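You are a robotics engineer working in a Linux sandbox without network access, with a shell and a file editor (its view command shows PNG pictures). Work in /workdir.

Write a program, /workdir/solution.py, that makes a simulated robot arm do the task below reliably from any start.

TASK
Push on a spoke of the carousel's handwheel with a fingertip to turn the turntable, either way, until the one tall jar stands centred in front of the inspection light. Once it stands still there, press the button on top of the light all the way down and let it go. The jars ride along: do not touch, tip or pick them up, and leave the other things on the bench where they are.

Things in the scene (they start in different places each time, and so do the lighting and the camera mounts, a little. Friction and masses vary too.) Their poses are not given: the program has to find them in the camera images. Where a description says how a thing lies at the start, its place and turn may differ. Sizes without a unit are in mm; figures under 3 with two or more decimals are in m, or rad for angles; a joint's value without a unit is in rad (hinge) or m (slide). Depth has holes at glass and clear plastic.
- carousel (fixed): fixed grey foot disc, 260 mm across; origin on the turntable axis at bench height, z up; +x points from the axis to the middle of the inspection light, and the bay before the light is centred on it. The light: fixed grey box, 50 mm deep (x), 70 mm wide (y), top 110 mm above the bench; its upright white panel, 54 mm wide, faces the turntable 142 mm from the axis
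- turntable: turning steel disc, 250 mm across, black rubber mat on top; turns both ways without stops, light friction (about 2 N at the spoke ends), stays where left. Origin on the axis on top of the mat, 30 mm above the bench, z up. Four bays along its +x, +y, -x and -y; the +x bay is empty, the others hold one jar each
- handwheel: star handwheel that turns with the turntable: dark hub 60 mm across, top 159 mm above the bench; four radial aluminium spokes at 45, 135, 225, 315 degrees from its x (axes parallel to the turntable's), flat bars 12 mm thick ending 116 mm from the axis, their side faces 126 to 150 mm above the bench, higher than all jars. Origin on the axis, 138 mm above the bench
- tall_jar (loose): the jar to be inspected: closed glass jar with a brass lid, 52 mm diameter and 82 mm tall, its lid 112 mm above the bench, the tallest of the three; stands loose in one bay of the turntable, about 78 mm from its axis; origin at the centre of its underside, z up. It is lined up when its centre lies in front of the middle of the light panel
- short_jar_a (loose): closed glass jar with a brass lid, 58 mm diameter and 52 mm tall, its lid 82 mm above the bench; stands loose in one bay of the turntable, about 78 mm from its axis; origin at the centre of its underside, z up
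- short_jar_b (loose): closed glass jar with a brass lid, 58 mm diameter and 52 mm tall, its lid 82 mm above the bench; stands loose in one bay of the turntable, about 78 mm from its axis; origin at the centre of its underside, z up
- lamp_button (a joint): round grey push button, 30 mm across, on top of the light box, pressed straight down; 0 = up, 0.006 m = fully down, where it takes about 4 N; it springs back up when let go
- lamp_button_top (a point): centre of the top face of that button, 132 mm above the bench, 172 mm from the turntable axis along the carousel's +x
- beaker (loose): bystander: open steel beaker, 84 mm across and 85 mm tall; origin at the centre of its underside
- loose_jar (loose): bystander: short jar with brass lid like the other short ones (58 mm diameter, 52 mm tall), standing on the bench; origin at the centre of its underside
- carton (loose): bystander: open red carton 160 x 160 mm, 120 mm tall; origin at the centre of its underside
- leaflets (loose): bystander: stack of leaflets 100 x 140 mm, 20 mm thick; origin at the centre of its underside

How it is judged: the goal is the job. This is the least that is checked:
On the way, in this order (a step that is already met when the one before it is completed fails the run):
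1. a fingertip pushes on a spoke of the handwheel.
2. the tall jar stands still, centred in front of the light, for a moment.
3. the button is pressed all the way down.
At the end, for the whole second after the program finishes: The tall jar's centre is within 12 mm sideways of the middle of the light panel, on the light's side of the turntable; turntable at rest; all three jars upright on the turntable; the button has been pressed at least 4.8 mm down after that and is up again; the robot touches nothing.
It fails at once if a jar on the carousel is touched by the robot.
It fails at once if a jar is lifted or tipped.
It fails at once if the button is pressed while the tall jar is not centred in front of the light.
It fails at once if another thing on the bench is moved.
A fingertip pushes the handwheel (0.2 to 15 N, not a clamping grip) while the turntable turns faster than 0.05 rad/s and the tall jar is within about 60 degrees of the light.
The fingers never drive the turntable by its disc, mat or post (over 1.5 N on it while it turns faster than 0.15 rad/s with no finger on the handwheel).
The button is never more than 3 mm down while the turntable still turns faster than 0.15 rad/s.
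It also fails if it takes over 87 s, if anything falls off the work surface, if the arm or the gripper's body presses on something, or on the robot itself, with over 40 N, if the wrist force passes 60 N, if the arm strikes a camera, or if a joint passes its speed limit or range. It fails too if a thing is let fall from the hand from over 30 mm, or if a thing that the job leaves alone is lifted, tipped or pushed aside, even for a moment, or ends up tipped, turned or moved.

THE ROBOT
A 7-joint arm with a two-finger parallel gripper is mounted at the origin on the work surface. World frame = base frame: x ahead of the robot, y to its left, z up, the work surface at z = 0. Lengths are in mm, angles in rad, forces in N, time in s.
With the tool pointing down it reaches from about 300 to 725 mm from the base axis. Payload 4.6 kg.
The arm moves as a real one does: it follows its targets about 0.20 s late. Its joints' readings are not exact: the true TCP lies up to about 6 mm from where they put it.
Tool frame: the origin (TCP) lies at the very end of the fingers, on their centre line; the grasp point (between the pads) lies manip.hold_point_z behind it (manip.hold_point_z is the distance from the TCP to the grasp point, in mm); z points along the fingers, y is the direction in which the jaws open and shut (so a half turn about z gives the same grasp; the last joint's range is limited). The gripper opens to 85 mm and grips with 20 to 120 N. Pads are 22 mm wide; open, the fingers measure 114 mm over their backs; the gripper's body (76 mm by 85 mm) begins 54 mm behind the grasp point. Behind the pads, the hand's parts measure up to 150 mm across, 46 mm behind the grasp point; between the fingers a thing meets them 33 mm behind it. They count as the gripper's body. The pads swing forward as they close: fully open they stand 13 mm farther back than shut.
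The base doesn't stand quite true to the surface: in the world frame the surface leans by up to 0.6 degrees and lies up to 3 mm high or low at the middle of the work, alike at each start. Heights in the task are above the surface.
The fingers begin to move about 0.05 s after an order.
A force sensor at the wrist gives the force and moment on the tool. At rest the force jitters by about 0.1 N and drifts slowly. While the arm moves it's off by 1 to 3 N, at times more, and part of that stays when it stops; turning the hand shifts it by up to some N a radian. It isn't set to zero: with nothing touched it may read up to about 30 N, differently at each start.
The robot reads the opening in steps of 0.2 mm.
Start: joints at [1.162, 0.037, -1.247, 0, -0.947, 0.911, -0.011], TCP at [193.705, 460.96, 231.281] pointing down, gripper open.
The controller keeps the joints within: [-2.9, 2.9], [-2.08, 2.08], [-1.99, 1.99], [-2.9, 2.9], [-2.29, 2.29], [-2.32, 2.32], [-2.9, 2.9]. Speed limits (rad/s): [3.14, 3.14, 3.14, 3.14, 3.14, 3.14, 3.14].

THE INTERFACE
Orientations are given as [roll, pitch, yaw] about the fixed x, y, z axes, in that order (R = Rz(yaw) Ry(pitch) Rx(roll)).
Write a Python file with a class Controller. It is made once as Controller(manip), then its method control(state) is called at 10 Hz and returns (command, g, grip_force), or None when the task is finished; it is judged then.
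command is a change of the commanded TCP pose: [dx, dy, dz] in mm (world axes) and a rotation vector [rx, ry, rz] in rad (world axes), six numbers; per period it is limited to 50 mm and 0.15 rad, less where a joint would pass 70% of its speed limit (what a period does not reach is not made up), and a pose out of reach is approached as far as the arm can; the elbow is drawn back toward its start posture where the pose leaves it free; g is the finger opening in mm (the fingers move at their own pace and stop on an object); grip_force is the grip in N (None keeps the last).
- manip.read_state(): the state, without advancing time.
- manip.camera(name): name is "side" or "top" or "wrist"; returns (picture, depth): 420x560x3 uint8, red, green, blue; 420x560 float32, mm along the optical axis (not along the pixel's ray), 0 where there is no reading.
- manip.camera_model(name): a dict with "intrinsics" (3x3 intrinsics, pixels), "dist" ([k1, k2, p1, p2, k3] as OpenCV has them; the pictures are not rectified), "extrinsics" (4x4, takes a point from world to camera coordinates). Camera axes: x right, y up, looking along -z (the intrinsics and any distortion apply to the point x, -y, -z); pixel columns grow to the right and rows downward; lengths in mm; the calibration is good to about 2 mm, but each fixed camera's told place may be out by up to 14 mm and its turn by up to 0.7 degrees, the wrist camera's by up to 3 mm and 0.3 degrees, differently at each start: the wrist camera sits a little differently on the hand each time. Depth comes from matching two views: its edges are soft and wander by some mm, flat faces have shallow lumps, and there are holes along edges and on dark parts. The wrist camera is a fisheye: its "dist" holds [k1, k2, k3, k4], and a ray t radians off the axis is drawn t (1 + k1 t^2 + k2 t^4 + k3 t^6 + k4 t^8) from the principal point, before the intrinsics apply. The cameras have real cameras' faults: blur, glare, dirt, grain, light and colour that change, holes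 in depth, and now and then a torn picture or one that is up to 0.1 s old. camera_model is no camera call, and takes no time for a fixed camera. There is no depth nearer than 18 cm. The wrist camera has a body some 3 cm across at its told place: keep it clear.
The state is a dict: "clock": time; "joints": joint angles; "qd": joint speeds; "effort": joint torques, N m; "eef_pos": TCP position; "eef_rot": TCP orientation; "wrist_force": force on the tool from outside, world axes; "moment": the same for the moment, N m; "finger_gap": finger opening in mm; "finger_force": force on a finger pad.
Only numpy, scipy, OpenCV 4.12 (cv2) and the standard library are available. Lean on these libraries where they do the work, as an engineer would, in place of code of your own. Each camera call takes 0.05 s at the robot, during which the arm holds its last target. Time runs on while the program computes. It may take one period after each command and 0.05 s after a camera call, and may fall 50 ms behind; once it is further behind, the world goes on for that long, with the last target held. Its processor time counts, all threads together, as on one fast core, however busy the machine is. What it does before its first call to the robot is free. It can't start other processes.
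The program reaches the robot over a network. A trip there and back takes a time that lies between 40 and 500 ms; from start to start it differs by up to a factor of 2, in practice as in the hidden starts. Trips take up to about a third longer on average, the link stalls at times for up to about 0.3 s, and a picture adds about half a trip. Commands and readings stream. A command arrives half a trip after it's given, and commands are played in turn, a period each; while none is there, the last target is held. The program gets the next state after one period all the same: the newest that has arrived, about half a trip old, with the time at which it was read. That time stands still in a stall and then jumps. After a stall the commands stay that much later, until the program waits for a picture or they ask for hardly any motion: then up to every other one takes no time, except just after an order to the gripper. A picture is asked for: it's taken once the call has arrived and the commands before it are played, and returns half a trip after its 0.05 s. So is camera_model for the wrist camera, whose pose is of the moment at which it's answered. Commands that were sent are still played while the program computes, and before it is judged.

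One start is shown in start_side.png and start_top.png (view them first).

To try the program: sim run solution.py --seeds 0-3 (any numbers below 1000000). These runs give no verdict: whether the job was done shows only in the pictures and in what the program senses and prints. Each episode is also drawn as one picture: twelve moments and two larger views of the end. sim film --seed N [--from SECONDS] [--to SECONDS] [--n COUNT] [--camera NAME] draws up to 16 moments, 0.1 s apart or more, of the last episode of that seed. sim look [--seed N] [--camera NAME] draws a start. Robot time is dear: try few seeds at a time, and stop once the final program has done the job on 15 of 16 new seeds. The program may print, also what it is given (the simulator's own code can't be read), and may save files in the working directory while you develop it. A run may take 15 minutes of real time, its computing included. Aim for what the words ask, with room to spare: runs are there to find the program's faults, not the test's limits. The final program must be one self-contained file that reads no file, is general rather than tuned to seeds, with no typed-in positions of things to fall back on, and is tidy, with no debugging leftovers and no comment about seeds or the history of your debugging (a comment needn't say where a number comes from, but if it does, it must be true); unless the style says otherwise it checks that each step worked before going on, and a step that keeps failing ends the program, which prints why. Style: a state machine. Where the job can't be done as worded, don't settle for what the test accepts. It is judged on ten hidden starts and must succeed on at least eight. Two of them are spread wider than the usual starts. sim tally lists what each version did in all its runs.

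View /workdir/start_side.png

View /workdir/start_top.png

```bash
cd /workdir; ls -la; sim --help; sim run --help; sim look --help; sim film --help; nproc; python3 -V
```

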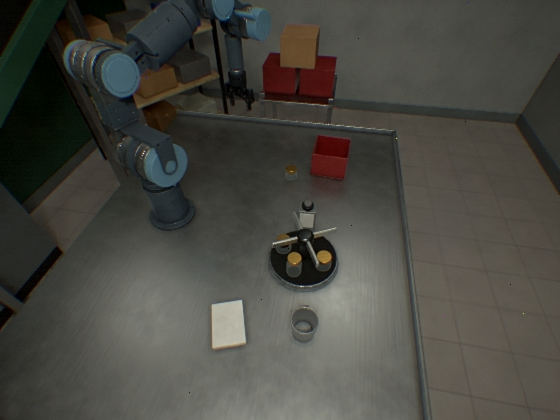

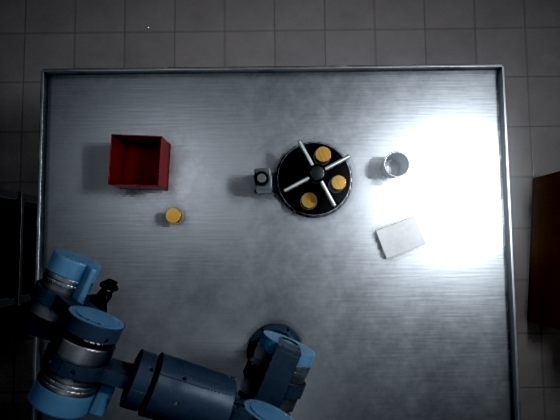

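```text
total 528
drwxr-xr-x  3 agent agent   4096 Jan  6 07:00 .
drwxr-xr-x 23 root  root    4096 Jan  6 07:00 ..
drwxr-xr-x  2 agent agent   4096 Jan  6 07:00 pics
-rw-r--r--  1 agent agent 272651 Jan  1  1970 start_side.png
-rw-r--r--  1 agent agent 251418 Jan  1  1970 start_top.png
usage: sim [-h] {run,look,film,tally} ...

positional arguments:
  {run,look,film,tally}

options:
  -h, --help            show this help message and exit
usage: sim run [-h] [--seeds SEEDS] [--film] program

positional arguments:
  program

options:
  -h, --help     show this help message and exit
  --seeds SEEDS
  --film
usage: sim look [-h] [--seed SEED] [--camera CAMERA]

options:
  -h, --help       show this help message and exit
  --seed SEED
  --camera CAMERA
usage: sim film [-h] [--seed SEED] [--from START] [--to STOP] [--n N]
                [--camera CAMERA]

options:
  -h, --help       show this help message and exit
  --seed SEED
  --from START
  --to STOP
  --n N
  --camera CAMERA
4
Python 3.13.15
```

```bash
cd /workdir; for s in 0 1 2 3 4 5 6 7 8 9 10 11; do sim look --seed $s --camera top; done; sim look --seed 0 --camera wrist; ls pics; python3 -c "import cv2,scipy,numpy;print(cv2.__version__,scipy.__version__,numpy.__version__)"; python3 -c "import matplotlib"
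```

```text
picture: /workdir/pics/look_1.png
picture: /workdir/pics/look_2.png
picture: /workdir/pics/look_3.png
picture: /workdir/pics/look_4.png
picture: /workdir/pics/look_5.png
picture: /workdir/pics/look_6.png
picture: /workdir/pics/look_7.png
picture: /workdir/pics/look_8.png
picture: /workdir/pics/look_9.png
picture: /workdir/pics/look_10.png
picture: /workdir/pics/look_11.png
picture: /workdir/pics/look_12.png
picture: /workdir/pics/look_13.png
look_1.png
look_10.png
look_11.png
look_12.png
look_13.png
look_2.png
look_3.png
look_4.png
look_5.png
look_6.png
look_7.png
look_8.png
look_9.png
4.12.0 1.16.1 2.3.5
Traceback (most recent call last):
  File "<string>", line 1, in <module>
    import matplotlib
ModuleNotFoundError: No module named 'matplotlib'
```

```bash
cd /workdir; python3 -c "
import cv2,numpy as np
im=[cv2.imread(f'pics/look_{i}.png') for i in range(1,13)]
print(im[0].shape)
cv2.imwrite('m.png',np.vstack([np.hstack(im[i*3:i*3+3]) for i in range(4)]))"
```

View /workdir/m.png

View /workdir/pics/look_13.png

```text
(420, 560, 3)
```

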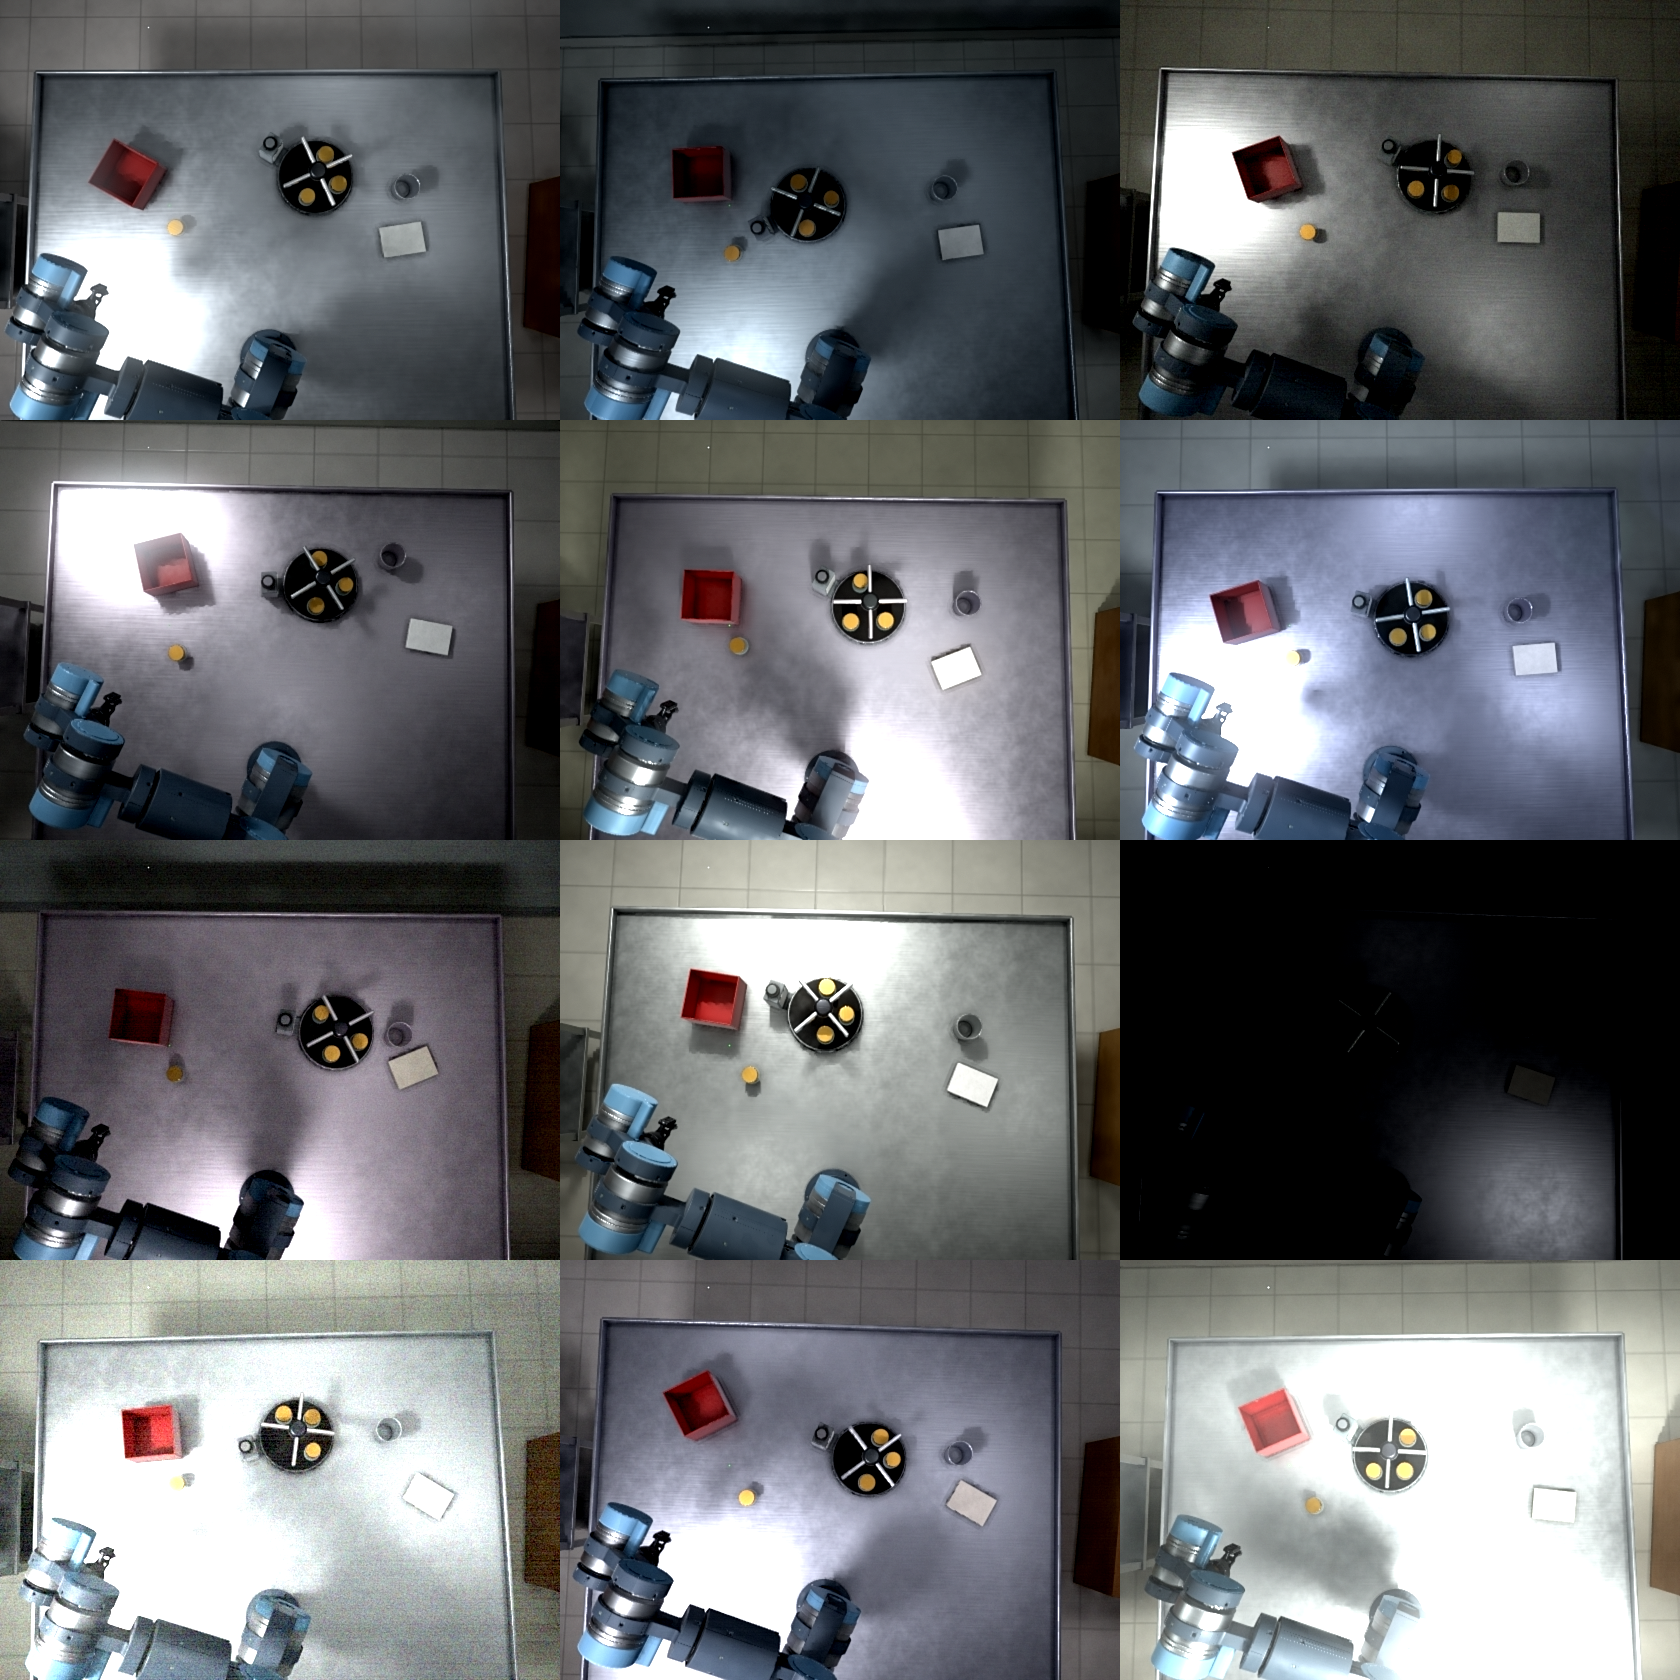

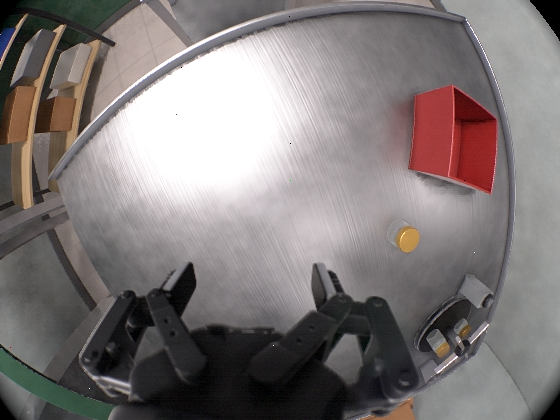

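```bash
cd /workdir; mkdir -p data; cat > probe.py <<'E'
import numpy as np, pickle, os, time
np.set_printoptions(precision=3,suppress=True,linewidth=160)
class Controller:
    def __init__(s,m):
        s.m=m; s.n=0; s.rec=[]
    def control(s,st):
        m=s.m
        print(st, m.hold_point_z, [a for a in dir(m) if a[0]!='_'])
        for c in ['top','side','wrist','top','side','top']:
            im,d=m.camera(c); mod=m.camera_model(c); x=m.read_state()
            print(c,x['clock'],im.mean(),(d>0).mean())
            s.rec.append((c,im,d,mod,x))
        for r in s.rec[:3]: print(r[0],r[3])
        k=len(os.listdir('data'))
        pickle.dump(s.rec,open(f'data/p{k}_{time.time():.3f}.pkl','wb'))
        return None
E
sim run probe.py --seeds 8; sim run probe.py --seeds 0 | head -20; ls data
```

```text
seed 8: ran (4.43 s)
  peaks (forces smoothed over 0.04 s; joint_speed as a share of its limit): {'wrist_N': 0.06, 'joint_speed': 0.0}
  printed:
    {'clock': 0.0, 'joints': array([ 1.162,  0.037, -1.247,  0.   , -0.947,  0.911, -0.011]), 'qd': array([ 0.   ,  0.   , -0.   ,  0.001,  0.001, -0.002, -0.003]), 'effort': array([ -0.131, -50.263,  48.222,  -3.093,   7.197,  -0.003,   0.004]), 'eef_pos': array([193.589, 460.78 , 231.009]), 'eef_rot': array([-3.142,  0.001,  1.173]), 'wrist_force': array([-0.245,  0.924, 12.881]), 'moment': array([-0.118,  0.197, -0.022]), 'finger_force': 0.0, 'finger_gap': 85.412} 18.700000000000003 ['Unreachable', 'camera', 'camera_model', 'hold_point_z', 'read_state']
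    top 0.35 9.107461734693878 0.8370790816326531
    side 0.825 112.22649376417233 0.8828231292517007
    wrist 1.4833 77.43054421768707 0.4800850340136054
    top 1.9333 9.81328373015873 0.843516156462585
    side 2.5167 112.19960459183673 0.8827295918367347
    top 2.9833 9.008309240362811 0.8339583333333334
    top {'intrinsics': array([[468.466,   0.   , 279.5  ],
           [  0.   , 468.466, 209.5  ],
           [  0.   ,   0.   ,   1.   ]]), 'dist': array([0., 0., 0., 0., 0.]), 'extrinsics': array([[    0.02 ,    -1.   ,     0.019,   -60.936],
           [    0.998,     0.022,     0.065,  -481.274],
           [   -0.066,     0.018,     0.998, -1554.61 ],
           [    0.   ,     0.   ,     0.   ,     1.   ]])}
    side {'intrinsics': array([[305.865,   0.   , 279.663],
           [  0.   , 305.865, 215.788],
           [  0.   ,   0.   ,   1.   ]]), 'dist': array([0., 0., 0., 0., 0.]), 'extrinsics': array([[    0.978,     0.206,    -0.008,  -458.462],
           [   -0.147,     0.725,     0.673,    15.348],
           [    0.145,    -0.658,     0.739, -1341.501],
           [    0.   ,     0.   ,     0.   ,     1.   ]])}
    wrist {'intrinsics': array([[215.39 ,   0.   , 273.746],
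           [  0.   , 215.411, 220.942],
           [  0.   ,   0.   ,   1.   ]]), 'dist': array([-0.023,  0.002, -0.   , -0.001]), 'extrinsics': array([[   0.922,   -0.386,   -0.   ,  -18.004],
           [   0.367,    0.876,   -0.312, -435.001],
           [   0.121,    0.288,    0.95 , -536.147],
           [   0.   ,    0.   ,    0.   ,    1.   ]])}
1 run
seed 0: ran (3.8 s)
  peaks (forces smoothed over 0.04 s; joint_speed as a share of its limit): {'wrist_N': 0.06, 'joint_speed': 0.0}
  printed:
    {'clock': 0.0, 'joints': array([ 1.162,  0.037, -1.247,  0.   , -0.947,  0.911, -0.011]), 'qd': array([-0.004, -0.001, -0.003, -0.   ,  0.002,  0.006,  0.   ]), 'effort': array([ -0.272, -50.204,  48.269,  -3.021,   7.165,  -0.014,   0.064]), 'eef_pos': array([193.61 , 460.802, 231.032]), 'eef_rot': array([-3.142,  0.001,  1.173]), 'wrist_force': array([  7.855,  15.398, -25.811]), 'moment': array([ 0.359, -0.462, -0.168]), 'finger_force': 0.0, 'finger_gap': 85.412} 18.700000000000003 ['Unreachable', 'camera', 'camera_model', 'hold_point_z', 'read_state']
    top 0.2583 100.9783985260771 0.9379549319727891
    side 0.6083 96.40301729024944 0.8446598639455782
    wrist 1.2333 125.16048044217688 0.48680272108843536
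    top 1.6 101.64797052154195 0.9364158163265306
    side 2.0083 96.40206632653062 0.8456079931972789
    top 2.3917 101.64779336734694 0.9338860544217688
    top {'intrinsics': array([[468.466,   0.   , 279.5  ],
           [  0.   , 468.466, 209.5  ],
           [  0.   ,   0.   ,   1.   ]]), 'dist': array([0., 0., 0., 0., 0.]), 'extrinsics': array([[   -0.013,    -1.   ,    -0.002,   -30.6  ],
           [    0.997,    -0.013,     0.076,  -489.855],
           [   -0.076,    -0.001,     0.997, -1533.387],
           [    0.   ,     0.   ,     0.   ,     1.   ]])}
    side {'intrinsics': array([[305.865,   0.   , 279.663],
           [  0.   , 305.865, 215.788],
           [  0.   ,   0.   ,   1.   ]]), 'dist': array([0., 0., 0., 0., 0.]), 'extrinsics': array([[    0.98 ,     0.2  ,    -0.002,  -459.325],
           [   -0.145,     0.715,     0.685,    21.31 ],
p0_1799218922.420.pkl
p1_1799218927.559.pkl
```

```bash
cd /workdir; cat > viz.py <<'E'
import numpy as np, cv2, pickle, glob
def cloud(d,mod):
    K=mod['intrinsics'];D=np.array(mod['dist'],float)
    v,u=np.mgrid[:420,:560]
    x=(u-K[0,2])/K[0,0];y=(v-K[1,2])/K[1,1]
    if len(D)==4:
        r=np.hypot(x,y);t=r.copy()
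        for _ in range(8): t=r/(1+D[0]*t**2+D[1]*t**4+D[2]*t**6+D[3]*t**8)
        s=np.tan(np.minimum(t,1.5))/np.maximum(r,1e-9);x=x*s;y=y*s
    P=np.stack([x*d,-y*d,-d],-1);T=np.linalg.inv(mod['extrinsics'])
    return P@T[:3,:3].T+T[:3,3]
def hm(d,mod):
    P=cloud(d,mod)
    h=cv2.applyColorMap(np.clip((P[...,2]+20)/200*255,0,255).astype(np.uint8),cv2.COLORMAP_TURBO);h[d==0]=0
    return h
E
python3 -c "
from viz import *
rows=[]
for f in sorted(glob.glob('data/p*')):
    r=pickle.load(open(f,'rb'))
    rows.append(np.hstack([x[1][...,::-1] for x in r[:3]]));rows.append(np.hstack([hm(x[2],x[3]) for x in r[:3]]))
    st=r[2][4];from scipy.spatial.transform import Rotation as R
    T=np.eye(4);T[:3,:3]=R.from_euler('xyz',st['eef_rot']).as_matrix();T[:3,3]=st['eef_pos']
    print((np.linalg.inv(T)@np.linalg.inv(r[2][3]['extrinsics'])).round(3))
cv2.imwrite('m.png',np.vstack(rows))"
```

View /workdir/m.png

```text
[[ 1.00000e-03  9.50000e-01  3.12000e-01  8.08390e+01]
 [ 1.00000e+00 -1.00000e-03 -0.00000e+00  1.73860e+01]
 [ 0.00000e+00  3.12000e-01 -9.50000e-01 -1.42375e+02]
 [ 0.00000e+00  0.00000e+00  0.00000e+00  1.00000e+00]]
[[ 1.00000e-03  9.50000e-01  3.12000e-01  8.08340e+01]
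 [ 1.00000e+00 -1.00000e-03 -0.00000e+00  1.73780e+01]
 [ 0.00000e+00  3.12000e-01 -9.50000e-01 -1.42365e+02]
 [ 0.00000e+00  0.00000e+00  0.00000e+00  1.00000e+00]]
```

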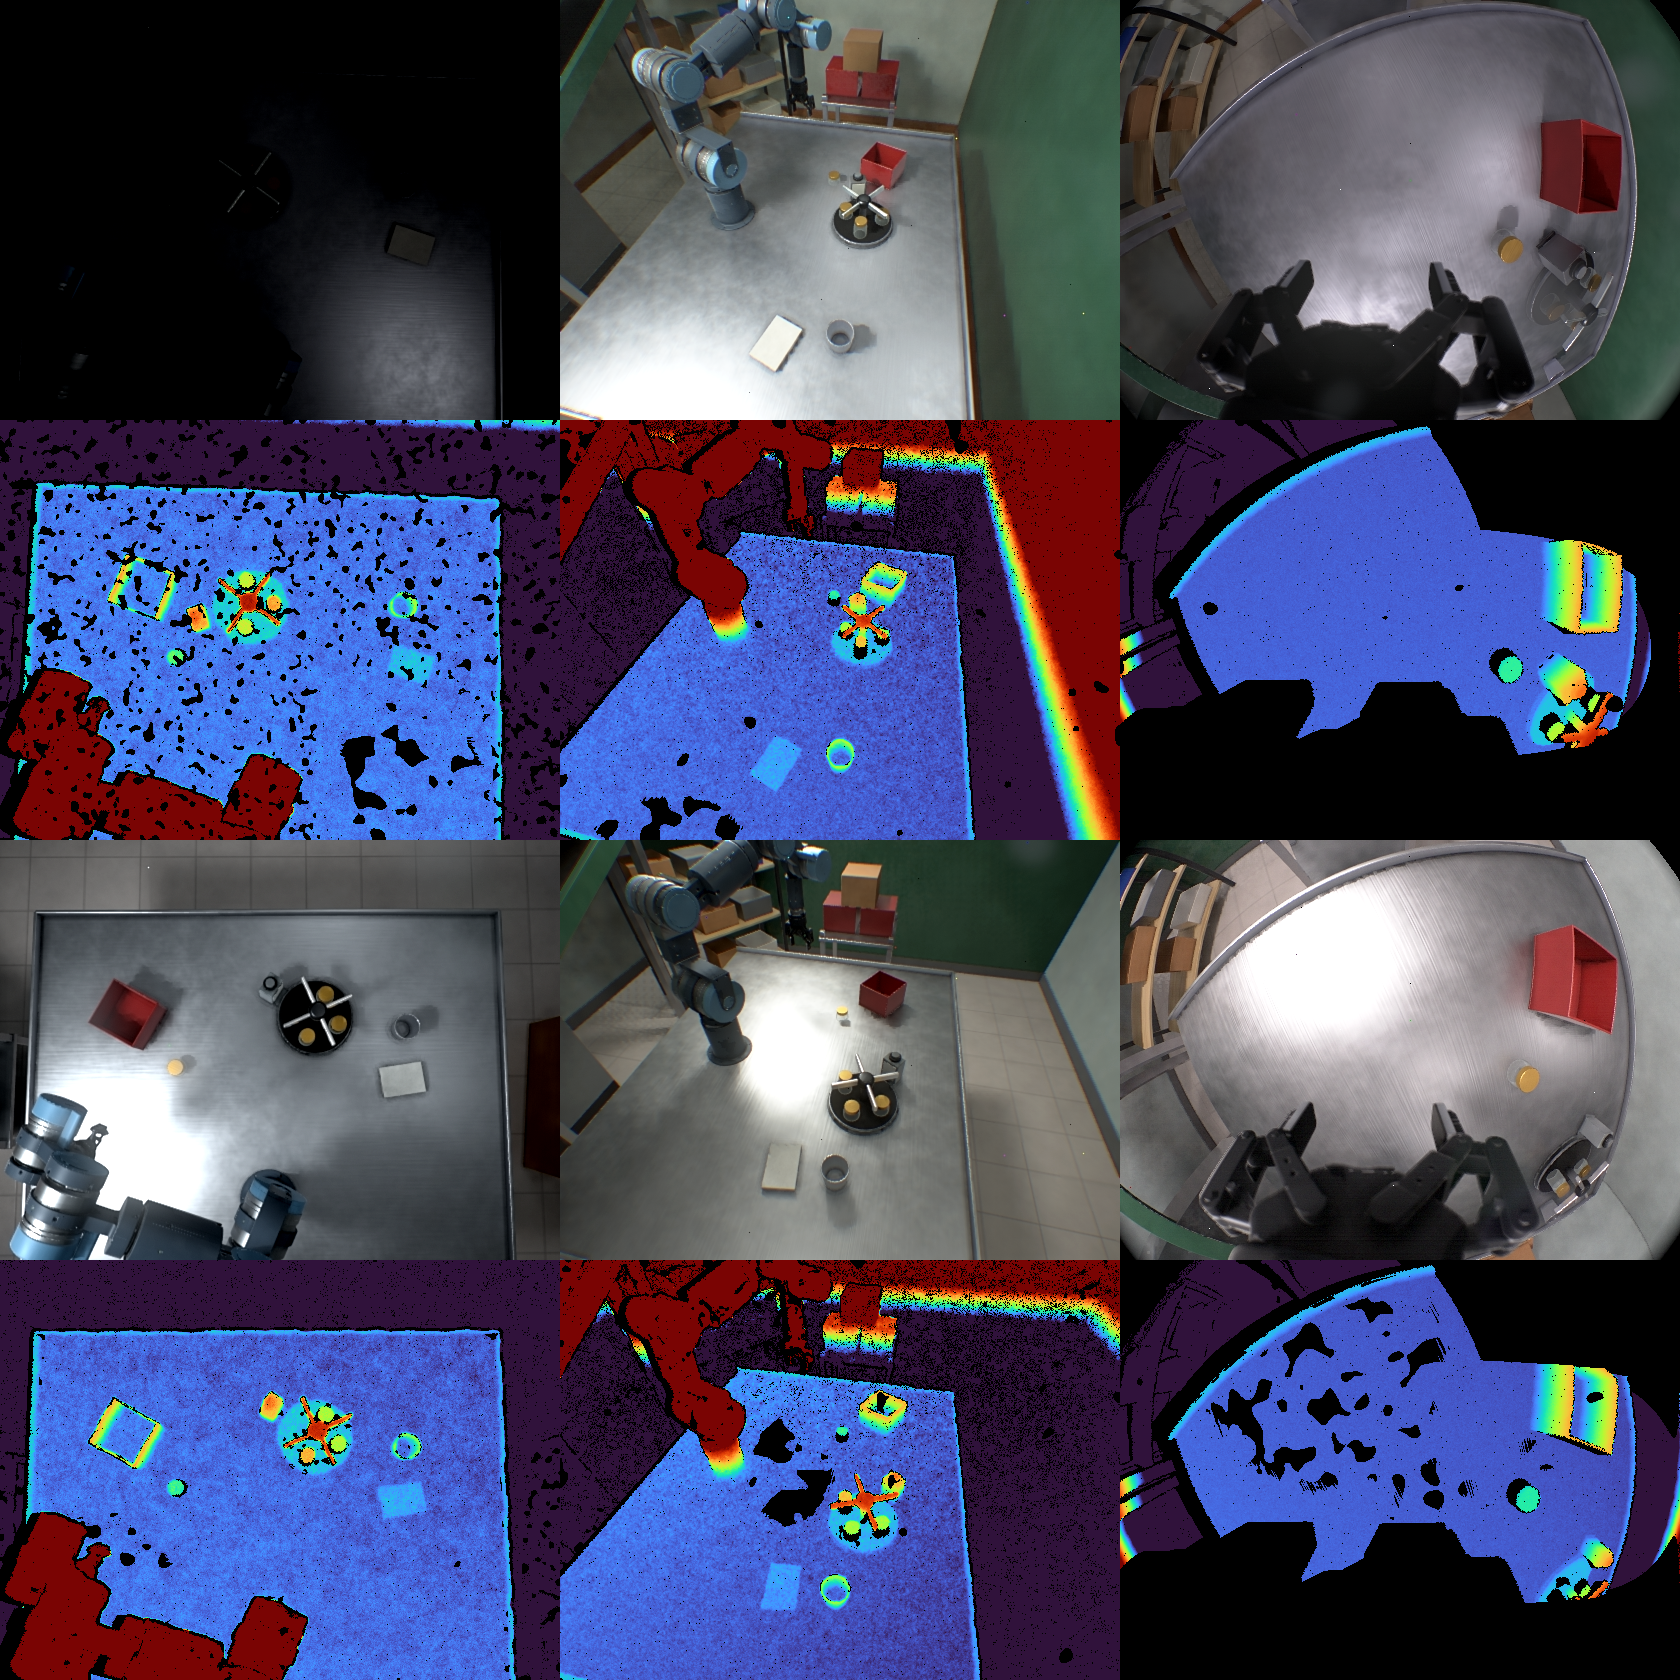

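```bash
cd /workdir; cat > probe2.py <<'E'
import numpy as np, pickle, os, time, cv2
from scipy.spatial.transform import Rotation as R
np.set_printoptions(precision=2,suppress=True,linewidth=160)
exec(open('/workdir/viz.py').read())
class Controller:
    def __init__(s,m):
        s.m=m; s.rec=[]; s.log=[]; s.g=s.run()
    def control(s,st):
        s.st=st
        if not s.log: s.p=st['eef_pos'].copy(); s.yaw=st['eef_rot'][2]
        s.log.append((st,s.p.copy(),s.yaw))
        return next(s.g,None)
    def move(s,p,yaw,v=200):
        p0,y0=s.p.copy(),s.yaw; p=np.array(p,float)
        n=int(max(np.linalg.norm(p-p0)/v,abs(yaw-y0)/.8)*15)+3
        for i in range(1,n+1):
            f=i/n;f=f*f*(3-2*f); q=p0+(p-p0)*f; y=y0+(yaw-y0)*f
            c=np.r_[q-s.p,0,0,y-s.yaw]; s.p=q;s.yaw=y
            yield c,0,20
        for i in range(10): yield np.zeros(6),0,20
        print(s.st['clock'],s.p,s.st['eef_pos']-s.p,s.st['eef_rot'],s.yaw,s.st['joints'],s.st['wrist_force'])
    def snap(s,c):
        im,d=s.m.camera(c); mod=s.m.camera_model(c); s.rec.append((c,im,d,mod,s.m.read_state())); return d,mod
    def run(s):
        d,mod=s.snap('top'); s.snap('side')
        P=cloud(d,mod)[d>0]; P=P[(P[:,0]>250)&(P[:,0]<800)&(abs(P[:,1])<400)]
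        z0=np.median(P[:,2]); Q=P[(P[:,2]-z0>140)&(P[:,2]-z0<175)]; c=np.median(Q[:,:2],0); print('c',c,z0)
        yield from s.move(s.p+[0,0,40],s.yaw)
        for dx,dy,z,yaw in [(-100,17,270,0),(-130,40,230,0),(-100,-60,250,0.8),(0,-80,250,1.57),(0,100,250,-1.57)]:
            yield from s.move([c[0]+dx,c[1]+dy,z],yaw)
            s.snap('wrist'); s.snap('wrist')
        pickle.dump((s.rec,s.log),open(f'data/q_{time.time():.0f}.pkl','wb'))
E
sim run probe2.py --seeds 8-9; python3 -c "
from viz import *
rows=[]
for f in sorted(glob.glob('data/q*')):
    r,log=pickle.load(open(f,'rb'))
    r=[r[i] for i in (2,4,8)]
    rows.append(np.hstack([x[1][...,::-1] for x in r[:3]]));rows.append(np.hstack([hm(x[2],x[3]) for x in r[:3]]))
cv2.imwrite('m.png',np.vstack(rows))"
```

View /workdir/m.png

```text
seed 8: ran (30.09 s)
  peaks (forces smoothed over 0.04 s; joint_speed as a share of its limit): {'wrist_N': 0.38, 'joint_speed': 0.27}
  printed:
    c [556.59  49.47] 10.881904398277356
    2.2 [193.59 460.78 271.01] [0.08 0.16 0.1 ] [-3.14  0.    1.17] 1.1729805333510035 [ 1.16  0.05 -1.15  0.   -0.95  0.99 -0.01] [-0.21  1.02 12.71]
    7.2333 [456.59  66.47 270.  ] [0.11 0.19 0.28] [ 3.14 -0.    0.  ] 0.0 [ 0.13 -0.07 -1.25 -0.   -1.01  0.94  0.13] [-0.73  2.38 12.67]
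    10.2833 [426.59  89.47 230.  ] [0.18 0.12 0.31] [ 3.14 -0.   -0.  ] 0.0 [ 0.19 -0.16 -1.42 -0.   -1.05  0.84  0.19] [-0.71  2.48 13.09]
    14.5917 [456.59 -10.53 250.  ] [0.08 0.18 0.26] [3.14 0.   0.8 ] 0.8 [-0.03 -0.09 -1.32 -0.   -1.02  0.9  -0.83] [-0.31  1.47 13.09]
    18.8167 [556.59 -30.53 250.  ] [0.09 0.21 0.31] [ 3.14 -0.    1.57] 1.57 [-0.06  0.22 -1.03  0.   -0.85  1.04 -1.63] [ 0.34  1.   13.01]
    27.3167 [556.59 149.47 250.  ] [0.12 0.18 0.28] [-3.14  0.   -1.57] -1.57 [ 0.25  0.28 -0.97  0.   -0.82  1.07  1.82] [ 0.85  3.36 12.73]
seed 9: ran (31.81 s)
  peaks (forces smoothed over 0.04 s; joint_speed as a share of its limit): {'wrist_N': 0.41, 'joint_speed': 0.27}
  printed:
    c [615.74 -85.4 ] 7.39931793636822
    2.3917 [193.58 460.79 271.04] [0.08 0.12 0.17] [-3.14  0.    1.17] 1.1730119976067952 [ 1.16  0.05 -1.15  0.   -0.95  0.99 -0.01] [ -8.16  -5.41 -11.93]
    8.2917 [515.74 -68.4  270.  ] [0.13 0.19 0.26] [ 3.14 -0.    0.  ] 0.0 [-0.14  0.11 -1.09 -0.   -0.91  1.02 -0.14] [ -8.73  -6.11 -11.57]
    11.5167 [485.74 -45.4  230.  ] [0.19 0.13 0.28] [ 3.14 -0.   -0.  ] 0.0 [-0.1  -0.   -1.28 -0.   -0.97  0.89 -0.1 ] [ -8.7  -6.2 -11.7]
    15.9 [ 515.74 -145.4   250.  ] [0.11 0.2  0.23] [-3.14  0.    0.8 ] 0.8 [-0.28  0.15 -1.1  -0.   -0.89  1.   -1.08] [ -8.08  -5.74 -11.86]
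    20.0833 [ 615.74 -165.4   250.  ] [0.21 0.12 0.43] [3.14 0.   1.57] 1.57 [-0.27  0.5  -0.74 -0.   -0.69  1.21 -1.84] [ -8.22  -5.19 -11.83]
    28.7833 [615.74  14.6  250.  ] [0.12 0.12 0.22] [ 3.14 -0.   -1.57] -1.57 [ 0.01  0.42 -0.83 -0.   -0.73  1.16  1.58] [ -9.45  -5.37 -11.52]
seed 8 drawn, picture: /workdir/pics/film_4_8.png
seed 9 drawn, picture: /workdir/pics/film_4_9.png
2 run
```

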